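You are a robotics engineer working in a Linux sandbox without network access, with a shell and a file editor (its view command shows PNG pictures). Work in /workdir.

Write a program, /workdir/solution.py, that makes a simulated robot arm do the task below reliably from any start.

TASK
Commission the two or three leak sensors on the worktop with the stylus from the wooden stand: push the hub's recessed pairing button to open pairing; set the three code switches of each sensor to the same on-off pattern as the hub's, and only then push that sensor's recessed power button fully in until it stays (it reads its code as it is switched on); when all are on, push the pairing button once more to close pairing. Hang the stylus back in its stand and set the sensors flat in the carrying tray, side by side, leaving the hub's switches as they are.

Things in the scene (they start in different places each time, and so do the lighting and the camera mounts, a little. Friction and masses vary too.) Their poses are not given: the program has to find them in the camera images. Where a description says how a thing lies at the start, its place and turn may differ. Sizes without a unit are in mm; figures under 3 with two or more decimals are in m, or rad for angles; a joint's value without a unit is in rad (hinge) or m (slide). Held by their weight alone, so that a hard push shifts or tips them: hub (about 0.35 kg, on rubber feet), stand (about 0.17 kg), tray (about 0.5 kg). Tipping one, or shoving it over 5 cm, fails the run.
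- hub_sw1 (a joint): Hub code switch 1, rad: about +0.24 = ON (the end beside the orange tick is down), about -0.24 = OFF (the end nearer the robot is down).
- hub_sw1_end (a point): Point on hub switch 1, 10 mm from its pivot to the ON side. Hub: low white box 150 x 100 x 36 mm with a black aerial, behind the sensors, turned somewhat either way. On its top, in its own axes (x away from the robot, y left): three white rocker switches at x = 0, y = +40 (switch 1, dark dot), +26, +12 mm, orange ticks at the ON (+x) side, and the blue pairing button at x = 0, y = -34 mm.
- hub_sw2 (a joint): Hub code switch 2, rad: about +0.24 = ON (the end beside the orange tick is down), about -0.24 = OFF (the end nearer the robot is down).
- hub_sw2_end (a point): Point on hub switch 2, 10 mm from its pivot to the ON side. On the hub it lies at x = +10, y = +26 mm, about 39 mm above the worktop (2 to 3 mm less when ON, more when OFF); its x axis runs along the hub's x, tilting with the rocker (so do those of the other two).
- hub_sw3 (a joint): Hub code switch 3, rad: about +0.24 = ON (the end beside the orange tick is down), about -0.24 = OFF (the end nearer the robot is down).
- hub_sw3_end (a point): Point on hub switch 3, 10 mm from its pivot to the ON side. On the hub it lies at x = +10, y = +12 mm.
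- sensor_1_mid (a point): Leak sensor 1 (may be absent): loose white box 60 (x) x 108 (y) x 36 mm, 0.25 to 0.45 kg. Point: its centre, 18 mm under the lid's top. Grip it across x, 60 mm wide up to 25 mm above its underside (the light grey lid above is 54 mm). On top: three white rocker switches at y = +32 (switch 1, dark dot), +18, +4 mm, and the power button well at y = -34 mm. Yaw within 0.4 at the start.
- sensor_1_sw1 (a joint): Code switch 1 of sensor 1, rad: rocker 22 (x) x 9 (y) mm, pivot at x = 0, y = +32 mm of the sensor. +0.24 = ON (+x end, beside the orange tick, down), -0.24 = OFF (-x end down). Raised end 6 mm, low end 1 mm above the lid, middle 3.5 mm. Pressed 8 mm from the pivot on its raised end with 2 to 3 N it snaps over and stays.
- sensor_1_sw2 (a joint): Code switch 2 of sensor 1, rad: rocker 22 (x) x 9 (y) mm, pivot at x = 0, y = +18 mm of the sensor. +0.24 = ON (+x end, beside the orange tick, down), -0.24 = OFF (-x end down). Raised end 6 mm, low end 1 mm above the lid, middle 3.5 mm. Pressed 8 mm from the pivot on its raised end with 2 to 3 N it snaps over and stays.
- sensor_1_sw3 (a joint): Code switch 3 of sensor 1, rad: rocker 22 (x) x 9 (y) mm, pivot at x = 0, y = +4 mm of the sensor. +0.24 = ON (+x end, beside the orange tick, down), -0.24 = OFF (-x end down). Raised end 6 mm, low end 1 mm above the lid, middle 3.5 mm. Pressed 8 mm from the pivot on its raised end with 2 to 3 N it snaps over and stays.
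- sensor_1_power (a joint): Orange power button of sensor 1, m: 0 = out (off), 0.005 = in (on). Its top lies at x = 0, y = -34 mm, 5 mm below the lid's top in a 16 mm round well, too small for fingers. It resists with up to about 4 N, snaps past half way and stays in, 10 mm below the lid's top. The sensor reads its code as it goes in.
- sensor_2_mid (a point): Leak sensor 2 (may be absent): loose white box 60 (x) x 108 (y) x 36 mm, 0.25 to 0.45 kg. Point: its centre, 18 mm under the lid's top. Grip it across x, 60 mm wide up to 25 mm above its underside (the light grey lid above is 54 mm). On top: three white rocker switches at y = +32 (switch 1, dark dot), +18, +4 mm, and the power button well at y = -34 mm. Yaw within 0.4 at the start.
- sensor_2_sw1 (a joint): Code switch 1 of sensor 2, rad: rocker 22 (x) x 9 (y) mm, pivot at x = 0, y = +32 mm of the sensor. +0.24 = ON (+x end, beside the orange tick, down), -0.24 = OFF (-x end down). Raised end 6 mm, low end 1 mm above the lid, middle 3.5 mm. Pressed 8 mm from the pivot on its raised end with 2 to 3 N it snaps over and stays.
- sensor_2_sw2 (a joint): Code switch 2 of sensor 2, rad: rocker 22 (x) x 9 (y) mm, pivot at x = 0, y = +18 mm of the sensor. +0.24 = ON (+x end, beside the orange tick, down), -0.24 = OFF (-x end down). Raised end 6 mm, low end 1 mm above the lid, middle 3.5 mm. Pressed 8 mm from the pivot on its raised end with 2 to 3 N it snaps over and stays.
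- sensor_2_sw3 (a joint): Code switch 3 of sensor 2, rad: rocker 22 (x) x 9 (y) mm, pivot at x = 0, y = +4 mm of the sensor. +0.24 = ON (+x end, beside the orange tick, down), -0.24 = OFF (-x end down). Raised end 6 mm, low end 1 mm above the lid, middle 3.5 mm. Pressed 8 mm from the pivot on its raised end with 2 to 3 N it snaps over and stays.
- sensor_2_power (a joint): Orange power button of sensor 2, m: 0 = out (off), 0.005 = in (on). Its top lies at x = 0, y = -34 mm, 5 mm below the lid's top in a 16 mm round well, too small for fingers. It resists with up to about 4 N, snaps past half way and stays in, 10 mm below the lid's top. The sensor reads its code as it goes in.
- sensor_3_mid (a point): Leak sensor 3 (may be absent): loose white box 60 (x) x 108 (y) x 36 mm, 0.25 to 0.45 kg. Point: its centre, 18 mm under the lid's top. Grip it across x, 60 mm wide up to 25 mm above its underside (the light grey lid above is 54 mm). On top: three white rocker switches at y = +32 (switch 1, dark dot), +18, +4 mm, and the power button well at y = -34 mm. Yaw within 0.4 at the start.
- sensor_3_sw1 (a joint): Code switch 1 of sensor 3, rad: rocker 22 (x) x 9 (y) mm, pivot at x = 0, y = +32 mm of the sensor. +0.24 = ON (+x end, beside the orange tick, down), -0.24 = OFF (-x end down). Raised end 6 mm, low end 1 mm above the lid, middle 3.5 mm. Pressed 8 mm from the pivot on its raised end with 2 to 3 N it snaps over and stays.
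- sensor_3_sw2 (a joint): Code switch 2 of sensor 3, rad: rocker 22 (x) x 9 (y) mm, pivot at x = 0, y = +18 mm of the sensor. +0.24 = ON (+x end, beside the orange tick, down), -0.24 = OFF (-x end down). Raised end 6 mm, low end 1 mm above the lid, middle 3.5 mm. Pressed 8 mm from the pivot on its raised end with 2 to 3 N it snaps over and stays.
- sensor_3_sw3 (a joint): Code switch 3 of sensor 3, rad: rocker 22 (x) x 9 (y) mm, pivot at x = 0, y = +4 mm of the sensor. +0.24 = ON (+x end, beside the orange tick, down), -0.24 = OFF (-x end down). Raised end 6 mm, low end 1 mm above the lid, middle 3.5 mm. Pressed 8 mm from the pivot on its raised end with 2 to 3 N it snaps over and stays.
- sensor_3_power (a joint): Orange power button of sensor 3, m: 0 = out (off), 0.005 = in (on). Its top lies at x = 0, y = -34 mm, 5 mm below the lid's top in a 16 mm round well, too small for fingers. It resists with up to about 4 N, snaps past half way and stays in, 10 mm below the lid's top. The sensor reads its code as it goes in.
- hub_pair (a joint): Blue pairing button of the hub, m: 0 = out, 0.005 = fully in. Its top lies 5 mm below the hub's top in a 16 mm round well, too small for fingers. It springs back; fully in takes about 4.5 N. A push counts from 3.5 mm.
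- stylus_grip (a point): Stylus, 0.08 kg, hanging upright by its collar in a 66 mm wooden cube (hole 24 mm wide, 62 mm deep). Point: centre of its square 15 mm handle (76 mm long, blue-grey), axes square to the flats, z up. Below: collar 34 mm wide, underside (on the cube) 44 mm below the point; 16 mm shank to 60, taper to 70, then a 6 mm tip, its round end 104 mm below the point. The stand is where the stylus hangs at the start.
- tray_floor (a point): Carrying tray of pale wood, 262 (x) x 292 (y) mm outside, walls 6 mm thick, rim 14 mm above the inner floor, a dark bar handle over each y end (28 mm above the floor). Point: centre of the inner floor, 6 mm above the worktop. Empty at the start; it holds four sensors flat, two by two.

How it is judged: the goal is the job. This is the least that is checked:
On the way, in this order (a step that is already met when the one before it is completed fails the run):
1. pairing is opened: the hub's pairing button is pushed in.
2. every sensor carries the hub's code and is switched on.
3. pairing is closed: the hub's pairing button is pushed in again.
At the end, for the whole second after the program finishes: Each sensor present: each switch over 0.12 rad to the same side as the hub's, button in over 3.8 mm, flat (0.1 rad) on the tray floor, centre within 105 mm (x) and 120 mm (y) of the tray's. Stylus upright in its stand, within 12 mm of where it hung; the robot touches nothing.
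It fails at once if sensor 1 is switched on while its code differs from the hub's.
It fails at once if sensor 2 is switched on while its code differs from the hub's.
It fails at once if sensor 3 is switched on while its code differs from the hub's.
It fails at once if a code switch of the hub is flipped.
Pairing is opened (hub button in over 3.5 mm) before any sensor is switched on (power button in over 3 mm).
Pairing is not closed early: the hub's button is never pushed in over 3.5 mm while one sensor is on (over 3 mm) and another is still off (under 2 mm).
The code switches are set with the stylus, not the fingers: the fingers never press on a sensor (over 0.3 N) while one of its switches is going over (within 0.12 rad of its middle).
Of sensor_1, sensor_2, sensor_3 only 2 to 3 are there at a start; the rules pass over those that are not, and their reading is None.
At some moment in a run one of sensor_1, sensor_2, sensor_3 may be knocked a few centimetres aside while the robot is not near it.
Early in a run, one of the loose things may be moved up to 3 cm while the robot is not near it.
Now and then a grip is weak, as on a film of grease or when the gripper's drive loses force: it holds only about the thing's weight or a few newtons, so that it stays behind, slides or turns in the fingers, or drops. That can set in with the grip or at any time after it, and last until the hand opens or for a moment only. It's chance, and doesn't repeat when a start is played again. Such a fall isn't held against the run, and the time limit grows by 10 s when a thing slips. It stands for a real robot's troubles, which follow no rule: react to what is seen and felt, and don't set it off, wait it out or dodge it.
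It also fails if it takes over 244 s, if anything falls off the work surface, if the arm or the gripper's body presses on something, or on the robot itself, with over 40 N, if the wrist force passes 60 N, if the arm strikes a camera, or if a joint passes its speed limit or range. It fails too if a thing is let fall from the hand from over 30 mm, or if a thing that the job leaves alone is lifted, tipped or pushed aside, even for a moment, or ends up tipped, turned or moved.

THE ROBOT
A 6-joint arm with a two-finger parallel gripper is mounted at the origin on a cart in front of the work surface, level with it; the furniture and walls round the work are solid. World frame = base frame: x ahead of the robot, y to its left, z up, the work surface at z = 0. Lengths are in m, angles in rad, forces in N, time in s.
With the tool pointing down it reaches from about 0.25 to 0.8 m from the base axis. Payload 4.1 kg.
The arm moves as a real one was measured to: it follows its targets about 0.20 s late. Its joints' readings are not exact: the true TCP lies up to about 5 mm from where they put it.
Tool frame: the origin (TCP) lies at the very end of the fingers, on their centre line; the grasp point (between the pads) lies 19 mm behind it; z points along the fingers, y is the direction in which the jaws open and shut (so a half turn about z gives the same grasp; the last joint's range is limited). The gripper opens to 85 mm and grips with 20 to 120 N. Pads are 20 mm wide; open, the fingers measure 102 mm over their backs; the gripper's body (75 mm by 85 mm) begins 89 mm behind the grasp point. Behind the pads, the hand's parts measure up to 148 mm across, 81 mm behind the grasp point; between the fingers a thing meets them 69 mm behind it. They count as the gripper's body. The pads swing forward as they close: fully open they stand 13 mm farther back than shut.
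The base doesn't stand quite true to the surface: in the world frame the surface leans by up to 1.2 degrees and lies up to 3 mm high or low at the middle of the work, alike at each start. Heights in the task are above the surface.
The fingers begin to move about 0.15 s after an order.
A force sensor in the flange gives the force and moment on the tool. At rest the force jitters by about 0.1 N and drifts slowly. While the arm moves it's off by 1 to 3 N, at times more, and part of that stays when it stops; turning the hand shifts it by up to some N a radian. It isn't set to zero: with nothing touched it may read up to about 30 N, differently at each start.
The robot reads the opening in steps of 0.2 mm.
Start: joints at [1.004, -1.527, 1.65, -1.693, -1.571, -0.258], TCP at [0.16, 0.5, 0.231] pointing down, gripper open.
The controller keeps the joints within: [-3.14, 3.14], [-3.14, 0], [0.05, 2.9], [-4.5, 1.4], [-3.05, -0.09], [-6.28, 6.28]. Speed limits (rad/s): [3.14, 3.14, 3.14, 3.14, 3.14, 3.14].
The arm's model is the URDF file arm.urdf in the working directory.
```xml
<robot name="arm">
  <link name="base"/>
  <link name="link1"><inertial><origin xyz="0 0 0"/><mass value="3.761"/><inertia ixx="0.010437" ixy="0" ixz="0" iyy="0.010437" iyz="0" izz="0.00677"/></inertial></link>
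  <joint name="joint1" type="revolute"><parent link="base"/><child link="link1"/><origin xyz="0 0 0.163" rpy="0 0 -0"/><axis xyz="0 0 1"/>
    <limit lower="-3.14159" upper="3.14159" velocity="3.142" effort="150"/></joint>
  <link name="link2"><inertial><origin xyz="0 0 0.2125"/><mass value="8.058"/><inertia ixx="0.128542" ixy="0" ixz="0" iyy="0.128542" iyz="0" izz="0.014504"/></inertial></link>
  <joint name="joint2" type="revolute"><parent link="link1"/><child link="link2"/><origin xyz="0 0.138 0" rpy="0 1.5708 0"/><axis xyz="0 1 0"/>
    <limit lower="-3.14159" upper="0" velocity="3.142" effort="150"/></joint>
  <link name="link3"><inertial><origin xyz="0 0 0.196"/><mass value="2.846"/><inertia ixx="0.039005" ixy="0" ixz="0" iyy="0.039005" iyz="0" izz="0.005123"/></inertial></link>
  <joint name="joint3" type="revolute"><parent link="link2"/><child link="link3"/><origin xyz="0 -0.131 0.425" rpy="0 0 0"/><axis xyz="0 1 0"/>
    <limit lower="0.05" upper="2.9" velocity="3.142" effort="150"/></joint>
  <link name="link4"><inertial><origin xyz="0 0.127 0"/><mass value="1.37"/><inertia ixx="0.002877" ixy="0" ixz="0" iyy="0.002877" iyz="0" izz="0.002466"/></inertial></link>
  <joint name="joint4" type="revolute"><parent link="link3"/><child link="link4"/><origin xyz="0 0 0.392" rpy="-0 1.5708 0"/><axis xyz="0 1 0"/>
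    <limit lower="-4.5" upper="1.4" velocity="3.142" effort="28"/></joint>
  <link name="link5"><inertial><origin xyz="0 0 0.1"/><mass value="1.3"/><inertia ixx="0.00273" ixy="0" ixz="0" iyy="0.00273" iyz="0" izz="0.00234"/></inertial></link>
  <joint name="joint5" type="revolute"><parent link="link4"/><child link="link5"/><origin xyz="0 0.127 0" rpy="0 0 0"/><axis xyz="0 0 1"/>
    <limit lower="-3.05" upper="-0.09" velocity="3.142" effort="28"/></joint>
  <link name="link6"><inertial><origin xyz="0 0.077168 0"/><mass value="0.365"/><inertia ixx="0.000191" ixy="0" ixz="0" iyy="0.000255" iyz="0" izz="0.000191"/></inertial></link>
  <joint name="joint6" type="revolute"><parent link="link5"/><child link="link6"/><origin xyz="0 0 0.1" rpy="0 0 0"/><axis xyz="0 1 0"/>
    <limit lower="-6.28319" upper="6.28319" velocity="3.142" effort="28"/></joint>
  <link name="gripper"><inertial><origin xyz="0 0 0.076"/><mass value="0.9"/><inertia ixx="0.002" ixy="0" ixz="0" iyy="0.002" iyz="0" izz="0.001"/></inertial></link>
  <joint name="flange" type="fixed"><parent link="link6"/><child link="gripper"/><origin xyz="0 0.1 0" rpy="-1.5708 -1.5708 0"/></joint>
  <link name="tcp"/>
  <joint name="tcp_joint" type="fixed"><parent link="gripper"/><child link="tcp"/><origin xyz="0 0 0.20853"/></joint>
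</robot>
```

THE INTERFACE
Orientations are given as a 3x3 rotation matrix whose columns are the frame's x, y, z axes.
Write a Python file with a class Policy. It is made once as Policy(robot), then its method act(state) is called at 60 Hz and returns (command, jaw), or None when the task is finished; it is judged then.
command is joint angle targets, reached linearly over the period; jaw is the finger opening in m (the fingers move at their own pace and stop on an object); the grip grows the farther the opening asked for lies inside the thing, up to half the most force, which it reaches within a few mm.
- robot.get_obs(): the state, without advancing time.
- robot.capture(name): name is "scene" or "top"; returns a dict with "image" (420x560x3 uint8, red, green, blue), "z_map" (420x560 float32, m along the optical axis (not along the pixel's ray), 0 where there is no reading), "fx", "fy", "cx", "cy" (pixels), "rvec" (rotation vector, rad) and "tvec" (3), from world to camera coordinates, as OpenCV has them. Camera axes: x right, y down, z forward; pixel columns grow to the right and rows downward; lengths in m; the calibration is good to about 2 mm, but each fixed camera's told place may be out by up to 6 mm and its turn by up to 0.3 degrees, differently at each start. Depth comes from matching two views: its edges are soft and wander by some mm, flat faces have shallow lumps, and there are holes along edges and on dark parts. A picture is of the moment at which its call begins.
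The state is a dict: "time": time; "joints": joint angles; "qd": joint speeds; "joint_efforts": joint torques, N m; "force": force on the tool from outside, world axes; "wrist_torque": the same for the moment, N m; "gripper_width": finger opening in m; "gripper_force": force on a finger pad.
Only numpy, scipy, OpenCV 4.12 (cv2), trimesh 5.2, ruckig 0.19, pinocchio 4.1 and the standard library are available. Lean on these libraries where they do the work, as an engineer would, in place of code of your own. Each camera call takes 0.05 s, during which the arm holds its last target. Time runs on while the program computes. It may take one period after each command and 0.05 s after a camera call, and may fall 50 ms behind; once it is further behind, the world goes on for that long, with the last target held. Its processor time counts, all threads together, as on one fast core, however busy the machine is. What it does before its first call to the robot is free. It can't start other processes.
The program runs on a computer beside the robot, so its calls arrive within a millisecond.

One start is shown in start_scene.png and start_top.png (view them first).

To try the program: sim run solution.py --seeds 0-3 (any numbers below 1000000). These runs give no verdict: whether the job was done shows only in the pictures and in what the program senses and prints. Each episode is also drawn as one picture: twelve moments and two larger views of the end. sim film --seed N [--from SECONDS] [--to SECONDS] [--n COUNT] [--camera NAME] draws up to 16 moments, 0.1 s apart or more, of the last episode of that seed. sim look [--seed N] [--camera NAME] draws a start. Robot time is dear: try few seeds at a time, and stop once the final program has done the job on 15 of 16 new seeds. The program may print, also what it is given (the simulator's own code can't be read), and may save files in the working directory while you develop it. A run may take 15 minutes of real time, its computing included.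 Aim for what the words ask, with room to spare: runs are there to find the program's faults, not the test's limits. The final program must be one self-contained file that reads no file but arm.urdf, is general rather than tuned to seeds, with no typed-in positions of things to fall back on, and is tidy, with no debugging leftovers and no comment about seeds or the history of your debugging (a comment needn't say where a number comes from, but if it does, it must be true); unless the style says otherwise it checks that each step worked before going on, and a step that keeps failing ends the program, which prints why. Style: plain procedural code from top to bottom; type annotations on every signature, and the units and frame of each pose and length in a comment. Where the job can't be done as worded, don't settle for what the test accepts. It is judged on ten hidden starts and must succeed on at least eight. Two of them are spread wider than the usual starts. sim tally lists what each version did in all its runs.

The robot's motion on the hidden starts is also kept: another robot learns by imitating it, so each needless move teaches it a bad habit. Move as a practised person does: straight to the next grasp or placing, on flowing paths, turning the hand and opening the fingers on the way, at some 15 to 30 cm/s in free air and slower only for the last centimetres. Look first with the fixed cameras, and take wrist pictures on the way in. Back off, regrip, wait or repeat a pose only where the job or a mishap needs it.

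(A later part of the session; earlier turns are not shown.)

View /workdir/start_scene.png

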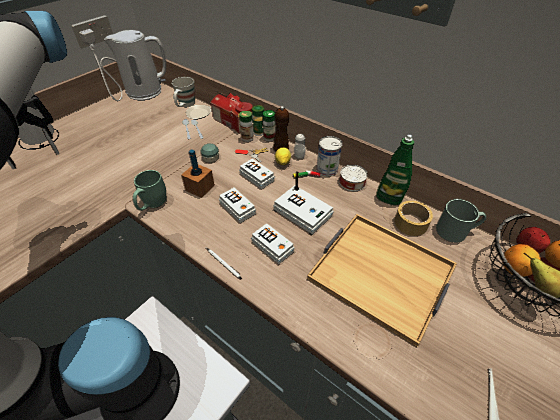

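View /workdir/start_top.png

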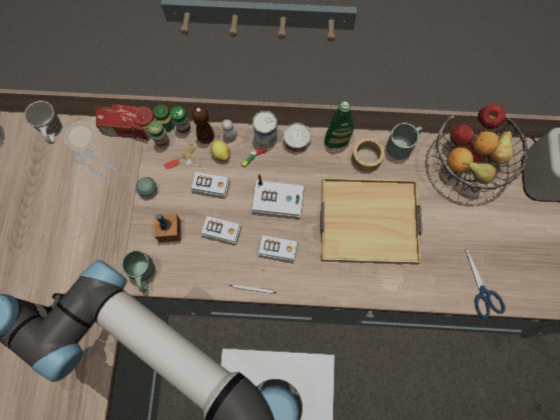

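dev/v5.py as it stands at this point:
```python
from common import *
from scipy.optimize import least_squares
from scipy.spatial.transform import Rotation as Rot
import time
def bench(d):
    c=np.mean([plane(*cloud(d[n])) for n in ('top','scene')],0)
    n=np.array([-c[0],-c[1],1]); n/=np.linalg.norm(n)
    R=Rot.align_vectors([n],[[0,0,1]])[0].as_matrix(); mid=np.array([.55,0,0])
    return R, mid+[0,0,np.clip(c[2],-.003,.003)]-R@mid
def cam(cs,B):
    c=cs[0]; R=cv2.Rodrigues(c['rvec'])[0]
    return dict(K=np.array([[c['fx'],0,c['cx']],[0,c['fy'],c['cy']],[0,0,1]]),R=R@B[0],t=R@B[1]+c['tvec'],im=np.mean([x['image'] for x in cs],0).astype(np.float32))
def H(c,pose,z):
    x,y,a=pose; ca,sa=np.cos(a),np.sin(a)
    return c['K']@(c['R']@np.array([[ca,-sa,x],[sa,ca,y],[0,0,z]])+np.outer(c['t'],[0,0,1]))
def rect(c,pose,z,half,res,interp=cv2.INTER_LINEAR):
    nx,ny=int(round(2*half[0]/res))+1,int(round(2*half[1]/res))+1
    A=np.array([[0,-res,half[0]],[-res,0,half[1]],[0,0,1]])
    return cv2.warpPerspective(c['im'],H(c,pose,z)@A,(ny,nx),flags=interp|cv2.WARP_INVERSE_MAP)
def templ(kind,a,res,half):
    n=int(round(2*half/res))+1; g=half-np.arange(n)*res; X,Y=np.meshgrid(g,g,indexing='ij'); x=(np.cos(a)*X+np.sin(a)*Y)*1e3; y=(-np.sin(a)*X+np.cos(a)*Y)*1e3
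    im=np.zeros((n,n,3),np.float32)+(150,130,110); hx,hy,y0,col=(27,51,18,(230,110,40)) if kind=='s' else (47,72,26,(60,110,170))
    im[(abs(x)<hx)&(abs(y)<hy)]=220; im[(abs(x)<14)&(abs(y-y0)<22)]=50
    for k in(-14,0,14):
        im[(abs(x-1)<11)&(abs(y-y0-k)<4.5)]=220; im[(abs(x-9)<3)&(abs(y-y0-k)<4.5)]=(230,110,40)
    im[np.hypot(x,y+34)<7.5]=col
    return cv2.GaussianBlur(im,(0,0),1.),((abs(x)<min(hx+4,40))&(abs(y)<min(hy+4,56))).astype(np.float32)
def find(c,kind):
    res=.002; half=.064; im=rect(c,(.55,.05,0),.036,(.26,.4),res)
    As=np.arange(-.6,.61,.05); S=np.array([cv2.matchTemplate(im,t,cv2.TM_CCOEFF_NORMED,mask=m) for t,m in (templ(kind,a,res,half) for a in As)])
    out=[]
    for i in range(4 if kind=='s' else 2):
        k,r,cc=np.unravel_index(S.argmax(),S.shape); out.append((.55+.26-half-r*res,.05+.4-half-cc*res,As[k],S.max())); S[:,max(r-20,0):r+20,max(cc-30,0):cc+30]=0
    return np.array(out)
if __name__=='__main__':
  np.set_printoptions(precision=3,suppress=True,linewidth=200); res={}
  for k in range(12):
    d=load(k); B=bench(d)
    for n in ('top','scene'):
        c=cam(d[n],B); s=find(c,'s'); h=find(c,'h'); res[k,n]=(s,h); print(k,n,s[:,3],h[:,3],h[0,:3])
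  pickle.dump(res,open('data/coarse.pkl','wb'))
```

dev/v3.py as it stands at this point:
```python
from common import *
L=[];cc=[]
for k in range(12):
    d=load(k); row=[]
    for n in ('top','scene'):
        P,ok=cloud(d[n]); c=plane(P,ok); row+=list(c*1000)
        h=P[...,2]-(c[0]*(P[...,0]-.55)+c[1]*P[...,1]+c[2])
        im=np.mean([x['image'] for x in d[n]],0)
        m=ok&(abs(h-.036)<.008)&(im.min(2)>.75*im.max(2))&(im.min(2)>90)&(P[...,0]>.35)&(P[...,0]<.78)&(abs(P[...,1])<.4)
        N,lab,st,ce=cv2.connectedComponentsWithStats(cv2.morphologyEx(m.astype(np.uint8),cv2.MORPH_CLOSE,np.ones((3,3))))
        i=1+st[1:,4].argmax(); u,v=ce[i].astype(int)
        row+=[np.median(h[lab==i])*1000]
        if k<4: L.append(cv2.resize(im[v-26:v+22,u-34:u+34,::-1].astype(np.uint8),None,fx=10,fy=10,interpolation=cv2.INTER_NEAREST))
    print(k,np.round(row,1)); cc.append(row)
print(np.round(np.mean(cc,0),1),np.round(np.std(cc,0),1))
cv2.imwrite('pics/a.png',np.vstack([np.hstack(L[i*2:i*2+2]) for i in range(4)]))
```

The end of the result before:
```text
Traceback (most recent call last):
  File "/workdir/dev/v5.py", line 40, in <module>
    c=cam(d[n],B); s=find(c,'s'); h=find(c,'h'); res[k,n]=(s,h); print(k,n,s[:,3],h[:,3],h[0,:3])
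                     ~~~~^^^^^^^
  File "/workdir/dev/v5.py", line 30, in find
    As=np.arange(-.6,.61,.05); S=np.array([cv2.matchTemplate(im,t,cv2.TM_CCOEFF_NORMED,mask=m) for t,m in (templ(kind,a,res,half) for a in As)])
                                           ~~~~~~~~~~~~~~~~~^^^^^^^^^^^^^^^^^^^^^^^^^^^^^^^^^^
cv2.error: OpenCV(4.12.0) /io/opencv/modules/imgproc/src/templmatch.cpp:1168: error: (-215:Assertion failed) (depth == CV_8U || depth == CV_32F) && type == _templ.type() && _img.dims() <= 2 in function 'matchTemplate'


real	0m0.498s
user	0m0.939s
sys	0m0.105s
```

```bash
cd /workdir; sed -i 's/im=np.zeros((n,n,3),np.float32)+(150,130,110)/im=np.full((n,n,3),(150,130,110),np.float32)/' dev/v5.py; time python dev/v5.py
```

```text
0 top [0.893 0.876 0.865 0.548] [0.86  0.542] [ 0.604 -0.112 -0.3  ]
0 scene [0.763 0.756 0.755 0.533] [0.814 0.498] [ 0.6   -0.112 -0.25 ]
1 top [0.878 0.875 0.571 0.396] [0.906 0.591] [ 0.554 -0.042 -0.3  ]
1 scene [0.809 0.805 0.571 0.347] [0.865 0.51 ] [ 0.56  -0.048 -0.35 ]
2 top [0.874 0.873 0.873 0.56 ] [0.852 0.552] [ 0.654 -0.034 -0.2  ]
2 scene [0.804 0.783 0.774 0.535] [0.798 0.508] [ 0.644 -0.03  -0.2  ]
3 top [0.875 0.87  0.864 0.551] [0.888 0.527] [ 0.668 -0.11  -0.05 ]
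3 scene [0.827 0.788 0.761 0.555] [0.862 0.542] [ 0.666 -0.104 -0.1  ]
4 top [0.896 0.879 0.854 0.573] [0.89  0.556] [ 0.584  0.088 -0.1  ]
4 scene [0.818 0.802 0.773 0.535] [0.833 0.535] [ 0.588  0.092 -0.15 ]
5 top [0.882 0.874 0.863 0.546] [0.88  0.535] [ 0.678 -0.018  0.2  ]
5 scene [0.791 0.771 0.738 0.53 ] [0.837 0.554] [ 0.684 -0.012  0.2  ]
6 top [0.88  0.879 0.865 0.565] [0.898 0.536] [ 0.592 -0.012  0.1  ]
6 scene [0.815 0.787 0.771 0.575] [0.875 0.527] [ 0.596 -0.006  0.1  ]
7 top [0.886 0.866 0.56  0.369] [0.883 0.536] [ 0.59 -0.04 -0.15]
7 scene [0.808 0.749 0.532 0.371] [0.83  0.551] [ 0.582 -0.04  -0.15 ]
8 top [0.881 0.875 0.847 0.551] [0.891 0.555] [0.638 0.012 0.25 ]
8 scene [0.829 0.794 0.781 0.535] [0.831 0.516] [0.644 0.014 0.2  ]
9 top [0.904 0.889 0.556 0.392] [0.882 0.585] [0.614 0.06  0.05 ]
9 scene [0.819 0.792 0.526 0.388] [0.842 0.502] [0.606 0.064 0.05 ]
10 top [0.893 0.857 0.846 0.525] [0.858 0.532] [ 0.656 -0.076 -0.15 ]
10 scene [0.8   0.775 0.745 0.505] [0.806 0.584] [ 0.66  -0.072 -0.2  ]
11 top [0.886 0.884 0.881 0.535] [0.863 0.548] [ 0.636 -0.05   0.05 ]
11 scene [0.861 0.852 0.806 0.531] [0.826 0.515] [ 0.638 -0.05  -0.05 ]

real	0m58.127s
user	0m59.702s
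sys	0m1.321s
```

```bash
cd /workdir; cat > dev/v6.py <<'E'
from v5 import *
res=pickle.load(open('data/coarse.pkl','rb'))
inst=[]
for k in range(12):
    d=load(k); B=bench(d)
    for n in ('top','scene'):
        c=cam(d[n],B); s,h=res[k,n]
        for p in s[s[:,3]>.68]: inst.append([k,n,'s',c,p[:3].copy()])
        inst.append([k,n,'h',c,h[0,:3].copy()])
L=[]
for kind in 'sh':
  for n in ('top','scene'):
    I=[i for i in inst if i[1]==n and i[2]==kind]; half=(.04,.064) if kind=='s' else (.06,.088)
    T=templ(kind,0,.001,.088)[0]; hx,hy=int(half[0]*1000),int(half[1]*1000); T=cv2.GaussianBlur(T[88-hx:89+hx,88-hy:89+hy],(0,0),1)
    M=np.zeros(T.shape[:2],bool); M[9:-17,14:-15]=1
    for it in range(3):
        for i in I:
            def f(p):
                a=rect(i[3],i[4]+p*[1e-3,1e-3,.02],.036,half,.001)[M].ravel(); b=T[M].ravel()
                return (a-a.mean())/a.std()-(b-b.mean())/b.std()
            p=np.zeros(3)
            for _ in range(5):
                J=np.array([(f(p+e*.4)-f(p-e*.4))/.8 for e in np.eye(3)]).T; p-=np.linalg.lstsq(J,f(p),rcond=None)[0]
            i[4]+=p*[1e-3,1e-3,.02]
        T=np.mean([rect(i[3],i[4],.036,half,.001) for i in I],0)
    r=.000125 if kind=='s' else .000175
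    A=np.mean([rect(i[3],i[4],.036,half,r,cv2.INTER_LANCZOS4) for i in I],0)
    A=np.clip(A*(1.25 if n=='top' else 1),0,255).astype(np.uint8)[...,::-1].copy()
    for v in range(-80,81,10):
        u=int((half[1]-v/1e3)/r); cv2.line(A,(u,0),(u,15),(0,0,255)); cv2.putText(A,str(v),(u-10,30),0,.4,(0,0,255))
        u=int((half[0]-v/1e3)/r); cv2.line(A,(0,u),(15,u),(0,0,255)); cv2.putText(A,str(v),(18,u+4),0,.4,(0,0,255))
    L.append(cv2.copyMakeBorder(A,0,690-A.shape[0],0,1030-A.shape[1],0))
cv2.imwrite('pics/a.png',np.vstack([np.hstack(L[:2]),np.hstack(L[2:])]))
pickle.dump(inst,open('data/inst.pkl','wb'))
E
time python dev/v6.py
```

View /workdir/pics/a.png

```text

real	0m7.240s
user	0m9.817s
sys	0m0.793s
```

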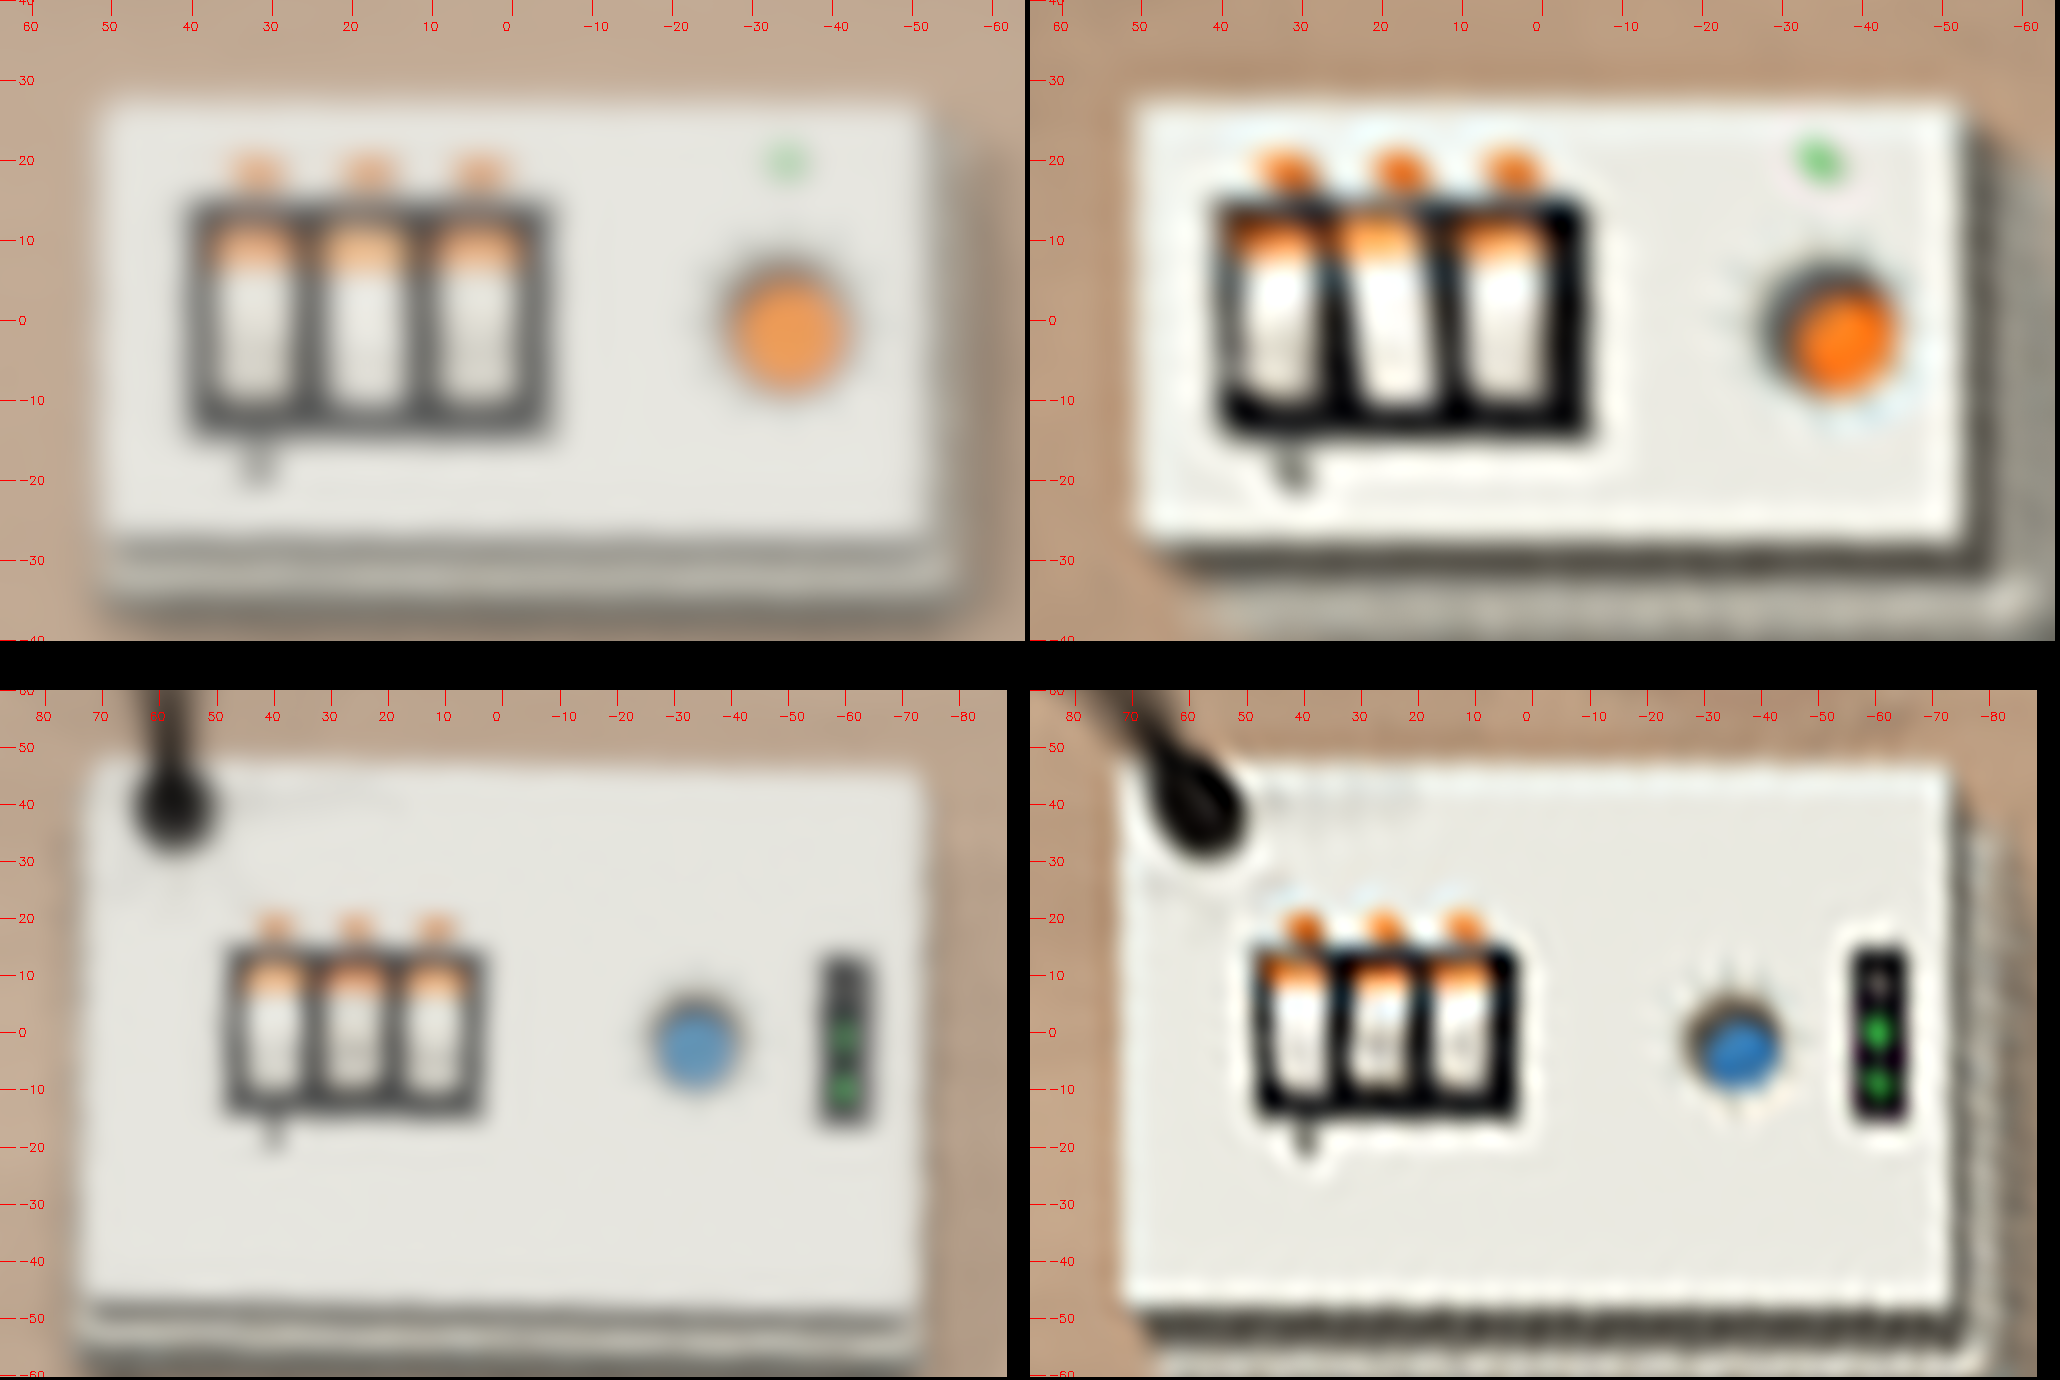

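```bash
cd /workdir; cat > dev/v7.py <<'E'
from v5 import *
import itertools
G=dict(fx=15,fy=23,fz=.3,tx=18.5,thx=2,thy=2.5,dx=18.5,dr=1.7,o0=6,o1=11,oy=4.5,rx=11,ry=4.5,zt=3.5,zp=1.5,th=4,ang=.24,br=7.3,sig=.55,amt=.3,ssig=1.,w=1.)
RES=.125; HX,HY=28,60
def tex(kind,code,v,G):
    y0=18 if kind=='s' else 26
    T=np.zeros((int(2*HX/RES),int(2*HY/RES)),np.uint8)
    def px(P):
        P=np.array(P,float); q=P[:,:2]-P[:,2:]*v[:2]/v[2]
        return np.round(np.c_[q[:,1]+HY,q[:,0]+HX]/RES*16).astype(np.int32)
    def poly(P,l,T=T): cv2.fillConvexPoly(T,px(P),l,shift=4)
    def rc(x,y,hx,hy,z): return np.array([[x-hx,y-hy,z],[x+hx,y-hy,z],[x+hx,y+hy,z],[x-hx,y+hy,z]])
    def disc(x,y,r,z): a=np.linspace(0,2*np.pi,24,endpoint=False); return np.c_[x+r*np.cos(a),y+r*np.sin(a),z+0*a]
    poly(disc(0,-34,8,0),4); B=np.zeros_like(T); poly(disc(0,-34,G['br'],-5),1,B); T[(B>0)&(T==4)]=3
    poly(rc(0,y0,G['fx'],G['fy'],G['fz']),1); poly(disc(-G['dx'],y0+14,G['dr'],0),1)
    for k in range(3): poly(rc(G['tx'],y0+14-14*k,G['thx'],G['thy'],0),2)
    for k in range(3):
        y=y0+14-14*k; a=G['ang']*(1 if code[k] else -1); R=np.array([[np.cos(a),0,np.sin(a)],[0,1,0],[-np.sin(a),0,np.cos(a)]])
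        f=lambda P:(P-[0,0,G['zp']])@R.T+[0,0,G['zp']]
        top=f(rc(0,y,G['rx'],G['ry'],G['zt'])); bot=f(rc(0,y,G['rx'],G['ry'],G['zt']-G['th'])); bot[:,2]=np.maximum(bot[:,2],0)
        for i,j,l in ((0,3,8),((0,1,9) if v[1]<0 else (2,3,9))): poly([top[i],top[j],bot[j],bot[i]],l)
        poly(top,5+k); poly(f(rc((G['o0']+G['o1'])/2,y,(G['o1']-G['o0'])/2,G['oy'],G['zt']+.1)),10)
    return T
NOM=np.array([[232,232,225],[35,35,38],[240,120,40],[240,120,40],[110,110,100],[235,235,228],[235,235,228],[235,235,228],[140,140,130],[140,140,130],[240,120,40]],float)
def setup(c,kind,pose):
    Hm=H(c,pose,.036); y1=.046 if kind=='s' else .054
    q=cv2.perspectiveTransform(np.array([[[-.023,-.046],[.023,-.046],[.023,y1],[-.023,y1]]]),Hm)[0]
    u0,v0=np.floor(q.min(0)).astype(int)-2; u1,v1=np.ceil(q.max(0)).astype(int)+3
    M=np.zeros((v1-v0,u1-u0),np.uint8); cv2.fillConvexPoly(M,np.round((q-[u0,v0])*16).astype(np.int32),1,shift=4)
    M=cv2.erode(M,np.array([[0,1,0],[1,1,1],[0,1,0]],np.uint8)) if False else M
    C=-c['R'].T@c['t']; v=C-[pose[0],pose[1],.036]; ca,sa=np.cos(pose[2]),np.sin(pose[2]); v=np.array([ca*v[0]+sa*v[1],-sa*v[0]+ca*v[1],v[2]])
    return (u0,v0,u1,v1),M>0,v
def cover(c,n,T,pose,box,G,S=6):
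    u0,v0,u1,v1=box; A=np.array([[0,RES/1e3,-HX/1e3],[RES/1e3,0,-HY/1e3],[0,0,1]])
    U=np.array([[1/S,0,u0-.5+.5/S],[0,1/S,v0-.5+.5/S],[0,0,1]])
    L=cv2.warpPerspective(T,np.linalg.inv(H(c,pose,.036)@A)@U,((u1-u0)*S,(v1-v0)*S),flags=cv2.INTER_NEAREST|cv2.WARP_INVERSE_MAP)
    idx=(np.arange(L.shape[0])[:,None]//S*(u1-u0)+np.arange(L.shape[1])//S)*11+L
    C=(np.bincount(idx.ravel(),minlength=(u1-u0)*(v1-v0)*11).reshape(v1-v0,u1-u0,11)/S/S).astype(np.float32)
    if n=='top': return cv2.GaussianBlur(C,(5,5),G['sig'])
    return C+G['amt']*(C-cv2.GaussianBlur(C,(7,7),G['ssig']))
def colours(C,I,kind):
    N=NOM.copy()
    if kind=='h': N[3]=(60,120,185)
    N=N*np.median(I[C[:,0]>.95],0)/N[0]; lam=.3
    return N+np.linalg.solve(C.T@C+lam*np.eye(11),C.T@(I-C@N))
def resid(c,n,kind,T,pose,box,M,G,col=None):
    C=cover(c,n,T,pose,box,G)[M]; I=c['im'][box[1]:box[3],box[0]:box[2]][M]
    if col is None: col=colours(C,I,kind)
    return (np.clip(C@col,0,255)-I).ravel()/col[0].mean()*100,col
ST=np.array([1e-3,1e-3,.02])
def fit(c,n,kind,T,pose,box,M,G,it=3):
    for _ in range(it):
        r,col=resid(c,n,kind,T,pose,box,M,G)
        J=np.array([(resid(c,n,kind,T,pose+e*ST*.4,box,M,G,col)[0]-resid(c,n,kind,T,pose-e*ST*.4,box,M,G,col)[0])/.8 for e in np.eye(3)]).T
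        pose=pose-np.linalg.lstsq(J,r,rcond=None)[0]*ST
    return pose,(resid(c,n,kind,T,pose,box,M,G)[0]**2).sum()
def read(i,G):
    k,n,kind,c,pose=i[:5]; box,M,v=setup(c,kind,pose); out={}
    for code in itertools.product((0,1),repeat=3): out[code]=fit(c,n,kind,tex(kind,code,v,G),pose,box,M,G)
    b=min(out,key=lambda q:out[q][1]); mar=[min(out[q][1] for q in out if q[j]!=b[j])/out[b][1] for j in range(3)]
    return b,out[b][0],np.sqrt(out[b][1]/M.sum()/3),mar
if __name__=='__main__':
    np.set_printoptions(precision=2,suppress=True,linewidth=200)
    import os
    if os.path.exists('data/G.pkl'): G=pickle.load(open('data/G.pkl','rb'))
    inst=pickle.load(open('data/inst.pkl','rb'))
    for i in inst:
        b,p,e,m=read(i,G); i[4]=p; i[5:]=[b,e,m]
    for i in inst:
        if i[1]=='top':
            j=min([j for j in inst if j[0]==i[0] and j[1]=='scene'],key=lambda j:np.linalg.norm(j[4][:2]-i[4][:2]))
            print(i[0],i[2],i[5],j[5],'' if i[5]==j[5] else 'XXX',round(i[6],1),round(j[6],1),np.array(i[7]),np.array(j[7]),(j[4]-i[4])*1e3)
    pickle.dump(inst,open('data/inst2.pkl','wb'))
E
time OMP_NUM_THREADS=1 python dev/v7.py
```

```text
0 s (1, 0, 1) (1, 0, 1)  3.4 9.6 [1.22 1.14 1.24] [1.46 1.5  1.5 ] [-4.98  0.46 -3.14]
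0 s (0, 0, 0) (0, 0, 0)  4.1 9.9 [1.1  1.02 1.03] [1.46 1.73 1.49] [-3.98  2.11  9.12]
0 s (1, 0, 0) (1, 0, 0)  4.1 9.0 [1.16 1.08 1.1 ] [1.61 1.6  1.75] [-4.18  2.68 -0.67]
0 h (0, 1, 1) (0, 1, 1)  4.0 8.5 [1.15 1.27 1.18] [1.36 1.46 1.43] [-5.35 -0.19 -5.21]
1 s (1, 0, 0) (1, 0, 0)  3.9 10.1 [1.38 1.11 1.26] [1.43 1.67 1.6 ] [ 7.12 -6.63 -1.57]
1 s (0, 1, 1) (0, 0, 1) XXX 4.2 9.8 [1.01 1.05 1.14] [1.37 1.36 1.47] [ 6.68 -6.62 -3.06]
1 h (1, 1, 1) (1, 1, 1)  4.2 8.9 [1.16 1.27 1.17] [1.59 1.36 1.49] [ 7.09 -7.66  7.15]
2 s (1, 0, 1) (1, 0, 1)  4.2 10.2 [1.34 1.08 1.33] [1.54 1.66 1.39] [ -9.98   2.64 -14.69]
2 s (1, 0, 1) (1, 0, 1)  3.8 9.2 [1.19 1.01 1.16] [1.56 1.72 1.56] [-10.12   2.66   0.2 ]
2 s (1, 0, 0) (1, 0, 0)  4.0 9.7 [1.07 1.08 1.03] [1.64 1.54 1.67] [-9.67  1.97  3.29]
2 h (0, 1, 1) (0, 1, 1)  3.6 8.2 [1.13 1.19 1.3 ] [1.46 1.33 1.6 ] [-10.77   3.69 -13.94]
3 s (1, 0, 1) (1, 0, 1)  4.6 10.8 [1.2  1.08 1.16] [1.35 1.45 1.47] [ -1.27   4.48 -12.87]
3 s (1, 0, 1) (1, 0, 1)  4.1 12.3 [1.31 1.21 1.26] [1.46 1.37 1.28] [-0.58  5.34 -5.39]
3 s (0, 0, 1) (0, 0, 1)  4.6 11.8 [1.05 1.13 1.2 ] [1.24 1.24 1.27] [-1.2   4.85 -1.37]
3 h (1, 1, 1) (1, 1, 1)  4.0 10.3 [1.28 1.19 1.24] [1.26 1.28 1.28] [ -1.23   5.66 -11.18]
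4 s (0, 0, 1) (0, 0, 1)  3.8 9.2 [1.05 1.02 1.2 ] [1.26 1.32 1.29] [ 3.93 -0.35  2.87]
4 s (1, 0, 0) (1, 0, 0)  3.7 9.9 [1.24 1.16 1.17] [1.41 1.46 1.53] [2.08 3.62 7.67]
4 s (1, 1, 1) (0, 0, 0) XXX 3.5 10.4 [1.04 1.09 1.04] [1.23 1.3  1.26] [ 2.75  5.75 -9.14]
4 h (1, 1, 1) (1, 1, 1)  3.7 8.4 [1.4  1.16 1.32] [1.54 1.42 1.49] [ 4.09  3.66 -4.68]
5 s (1, 0, 0) (1, 0, 0)  3.8 9.5 [1.3  1.19 1.12] [1.37 1.67 1.5 ] [4.63 3.42 8.37]
5 s (1, 0, 1) (1, 0, 1)  3.9 9.2 [1.3  1.13 1.18] [1.62 1.5  1.36] [3.5  4.28 5.73]
5 s (0, 0, 0) (0, 0, 0)  3.7 9.0 [1.02 1.05 1.02] [1.35 1.76 1.62] [4.43 5.41 0.69]
5 h (0, 1, 0) (0, 1, 0)  3.6 9.4 [1.   1.24 1.  ] [1.36 1.45 1.04] [ 6.14  5.08 -2.21]
6 s (1, 0, 0) (1, 0, 0)  3.0 9.1 [1.25 1.28 1.15] [1.45 1.64 1.63] [3.87 7.23 6.13]
6 s (1, 0, 1) (1, 0, 1)  3.3 8.6 [1.13 1.04 1.23] [1.38 1.35 1.32] [2.47 5.7  1.03]
6 s (1, 0, 0) (1, 0, 0)  3.3 8.8 [1.33 1.18 1.21] [1.47 1.48 1.62] [  2.66   6.5  -18.43]
6 h (1, 1, 0) (1, 1, 0)  3.1 7.6 [1.3  1.34 1.32] [1.41 1.3  1.4 ] [  2.89   5.35 -16.37]
7 s (1, 1, 1) (1, 0, 1) XXX 4.1 9.8 [1.21 1.03 1.2 ] [1.36 1.39 1.48] [ -6.35  -1.84 -14.02]
7 s (1, 0, 0) (1, 0, 0)  3.8 8.6 [1.18 1.15 1.05] [1.74 1.37 1.59] [ -5.82  -1.97 -24.02]
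7 h (1, 1, 1) (0, 1, 0) XXX 4.5 8.4 [1.07 1.25 1.01] [1.56 1.52 1.3 ] [-7.88 -1.78 -7.15]
8 s (0, 0, 1) (0, 0, 1)  3.9 9.4 [1.07 1.15 1.27] [1.5  1.66 1.36] [ 5.58  2.11 -0.86]
8 s (1, 0, 1) (1, 0, 1)  4.2 7.9 [1.25 1.08 1.04] [1.5  1.24 1.41] [ 5.78  1.81 -9.59]
8 s (1, 0, 0) (1, 0, 0)  3.8 9.4 [1.33 1.18 1.19] [1.21 1.44 1.27] [ 6.51  3.15 -8.54]
8 h (1, 1, 1) (0, 1, 1) XXX 3.6 8.5 [1.05 1.3  1.25] [1.33 1.36 1.29] [ 6.61  2.79 -6.21]
9 s (1, 0, 1) (1, 0, 1)  3.7 8.8 [1.27 1.14 1.24] [1.51 1.45 1.54] [ -9.08   3.66 -11.57]
9 s (0, 0, 1) (0, 0, 1)  3.7 9.3 [1.07 1.01 1.24] [1.25 1.57 1.54] [-8.7   4.85 -7.93]
9 h (0, 1, 0) (0, 1, 0)  4.0 8.1 [1.14 1.35 1.19] [1.61 1.63 1.57] [-8.35  3.8  -9.11]
10 s (1, 0, 1) (0, 0, 1) XXX 3.7 9.9 [1.03 1.06 1.15] [1.35 1.52 1.3 ] [ 3.75  1.67 -8.74]
10 s (0, 0, 1) (0, 0, 1)  3.8 10.1 [1.06 1.13 1.25] [1.54 1.7  1.42] [5.64 4.64 6.29]
10 s (1, 0, 0) (1, 0, 0)  4.0 10.0 [1.09 1.02 1.05] [1.35 1.41 1.37] [  3.32   3.43 -11.79]
10 h (0, 1, 0) (0, 1, 0)  3.4 8.8 [1.1  1.31 1.1 ] [1.49 1.29 1.29] [ 5.43  1.99 -6.73]
11 s (1, 0, 0) (1, 0, 0)  4.4 8.8 [1.31 1.02 1.03] [1.61 1.38 1.3 ] [ 1.29 -2.15 -1.9 ]
11 s (0, 0, 1) (0, 0, 1)  3.9 9.9 [1.07 1.04 1.4 ] [1.26 1.6  1.41] [ 1.77 -0.68 -6.73]
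11 s (1, 1, 1) (0, 0, 0) XXX 3.9 10.3 [1.05 1.09 1.04] [1.2  1.21 1.24] [ 1.53 -1.54 -8.89]
11 h (1, 1, 1) (1, 1, 1)  5.4 11.0 [1.07 1.01 1.24] [1.26 1.16 1.16] [ 2.23 -0.54 -1.82]

real	0m7.280s
user	0m6.927s
sys	0m0.318s
```

```bash
cd /workdir; cat > dev/v8.py <<'E'
from v7 import *
import v7,os
np.set_printoptions(precision=2,suppress=True,linewidth=200)
if os.path.exists('data/G.pkl'): G={**G,**pickle.load(open('data/G.pkl','rb'))}
inst=pickle.load(open('data/inst2.pkl','rb'))
for i in inst:
    if i[1]=='top': i[5]=min([j for j in inst if j[0]==i[0] and j[1]=='scene'],key=lambda j:np.linalg.norm(j[4][:2]-i[4][:2]))[5]
S=[setup(i[3],i[2],i[4]) for i in inst]
steps=dict(fx=.3,fy=.3,fz=.3,tx=.3,thx=.3,thy=.3,dx=.3,dr=.3,o0=.3,o1=.3,oy=.3,rx=.3,ry=.3,zt=.3,zp=1,th=.5,br=.3,sig=.03,amt=.05,ssig=.1)
def R(G): return np.concatenate([resid(i[3],i[1],i[2],tex(i[2],i[5],s[2],G),i[4],s[0],s[1],G)[0]*(2 if i[1]=='top' else 1) for i,s in zip(inst,S)])
for it in range(7):
    r=R(G); J=np.array([(R({**G,k:G[k]+s})-R({**G,k:G[k]-s}))/2 for k,s in steps.items()]).T
    d=np.clip(-np.linalg.solve(J.T@J+2000*np.eye(len(steps)),J.T@r),-2,2)
    for (k,s),x in zip(steps.items(),d): G[k]+=s*x
    for i,s in zip(inst,S): i[4]=fit(i[3],i[1],i[2],tex(i[2],i[5],s[2],G),i[4],s[0],s[1],G,1)[0]
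    print(r.std(),{k:round(float(v),2) for k,v in G.items()})
pickle.dump(G,open('data/G.pkl','wb'))
L=[]
for i,s in list(zip(inst,S))[:22]:
    box,M,v=s; T=tex(i[2],i[5],v,G); C=cover(i[3],i[1],T,i[4],box,G); I=i[3]['im'][box[1]:box[3],box[0]:box[2]]; col=colours(C[M],I[M],i[2]); P=np.clip(C@col,0,255)
    if len(L)<8: print(i[1],i[5],(col[:,1]).round())
    a=np.hstack([cv2.copyMakeBorder(x[:30,:34],0,30-min(30,x.shape[0]),0,34-min(34,x.shape[1]),0) for x in (I,P.astype(np.float32),((I-P)*2*M[...,None]+128).astype(np.float32))])
    L.append(cv2.resize(np.clip(a,0,255).astype(np.uint8)[...,::-1],None,fx=8,fy=8,interpolation=0))
cv2.imwrite('pics/a.png',np.hstack([np.vstack(L[:4]+L[8:11]),np.vstack(L[4:8]+L[11:14])]))
E
time OMP_NUM_THREADS=1 python dev/v8.py
```

View /workdir/pics/a.png

```text
8.602273086620324 {'fx': 14.96, 'fy': 22.81, 'fz': 0.33, 'tx': 18.37, 'thx': 1.86, 'thy': 2.83, 'dx': 18.44, 'dr': 1.79, 'o0': 6.12, 'o1': 10.84, 'oy': 4.83, 'rx': 10.56, 'ry': 4.47, 'zt': 3.26, 'zp': 1.39, 'th': 3.62, 'ang': 0.24, 'br': 6.95, 'sig': 0.58, 'amt': 0.2, 'ssig': 1.14, 'w': 1.0}
8.199248116493767 {'fx': 14.92, 'fy': 22.78, 'fz': 0.38, 'tx': 18.37, 'thx': 1.85, 'thy': 2.89, 'dx': 18.38, 'dr': 1.79, 'o0': 6.16, 'o1': 10.5, 'oy': 4.62, 'rx': 10.39, 'ry': 4.5, 'zt': 3.22, 'zp': 1.09, 'th': 3.59, 'ang': 0.24, 'br': 6.75, 'sig': 0.59, 'amt': 0.1, 'ssig': 1.25, 'w': 1.0}
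8.05396980764105 {'fx': 14.9, 'fy': 22.76, 'fz': 0.39, 'tx': 18.39, 'thx': 1.87, 'thy': 2.99, 'dx': 18.37, 'dr': 1.79, 'o0': 6.18, 'o1': 10.46, 'oy': 4.7, 'rx': 10.37, 'ry': 4.51, 'zt': 3.22, 'zp': 1.11, 'th': 3.6, 'ang': 0.24, 'br': 6.64, 'sig': 0.59, 'amt': -0.0, 'ssig': 1.31, 'w': 1.0}
8.008797245172019 {'fx': 14.89, 'fy': 22.75, 'fz': 0.4, 'tx': 18.4, 'thx': 1.84, 'thy': 2.88, 'dx': 18.34, 'dr': 1.79, 'o0': 6.19, 'o1': 10.42, 'oy': 4.66, 'rx': 10.39, 'ry': 4.51, 'zt': 3.23, 'zp': 1.12, 'th': 3.63, 'ang': 0.24, 'br': 6.56, 'sig': 0.59, 'amt': -0.1, 'ssig': 1.31, 'w': 1.0}
7.993960581127025 {'fx': 14.87, 'fy': 22.74, 'fz': 0.42, 'tx': 18.41, 'thx': 1.81, 'thy': 2.94, 'dx': 18.33, 'dr': 1.78, 'o0': 6.19, 'o1': 10.4, 'oy': 4.67, 'rx': 10.41, 'ry': 4.51, 'zt': 3.24, 'zp': 1.16, 'th': 3.65, 'ang': 0.24, 'br': 6.5, 'sig': 0.59, 'amt': -0.12, 'ssig': 1.25, 'w': 1.0}
7.992929502485673 {'fx': 14.87, 'fy': 22.73, 'fz': 0.45, 'tx': 18.4, 'thx': 1.82, 'thy': 2.85, 'dx': 18.32, 'dr': 1.78, 'o0': 6.18, 'o1': 10.39, 'oy': 4.67, 'rx': 10.43, 'ry': 4.51, 'zt': 3.25, 'zp': 1.22, 'th': 3.63, 'ang': 0.24, 'br': 6.45, 'sig': 0.59, 'amt': -0.13, 'ssig': 1.17, 'w': 1.0}
7.984574256244802 {'fx': 14.87, 'fy': 22.73, 'fz': 0.46, 'tx': 18.39, 'thx': 1.84, 'thy': 2.86, 'dx': 18.33, 'dr': 1.77, 'o0': 6.19, 'o1': 10.38, 'oy': 4.67, 'rx': 10.43, 'ry': 4.51, 'zt': 3.25, 'zp': 1.22, 'th': 3.63, 'ang': 0.24, 'br': 6.41, 'sig': 0.59, 'amt': -0.14, 'ssig': 1.06, 'w': 1.0}
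top (1, 0, 1) [187.  68. 118. 126.  84. 184. 203. 189. 135. 124. 150.]
top (0, 0, 0) [186.  70.  93. 119.  75. 203. 197. 203. 113. 114. 146.]
top (1, 0, 0) [188.  69. 114. 124.  83. 177. 193. 195. 123. 100. 135.]
top (0, 1, 1) [182.  65.  97. 108.  94. 207. 183. 184. 129. 108. 143.]
scene (1, 0, 1) [236.  25.  55. 111.  93. 250. 256. 254. 220.  67. 192.]
scene (0, 0, 0) [235.  -1.  72. 104.  94. 254. 275. 255. 144. 107. 152.]
scene (1, 0, 0) [236.   3.  58.  99.  96. 249. 264. 254. 160. 124. 176.]
scene (0, 1, 1) [234.  14.  59. 110.  97. 262. 258. 251. 180.  92. 173.]

real	0m33.838s
user	0m33.590s
sys	0m0.205s
```

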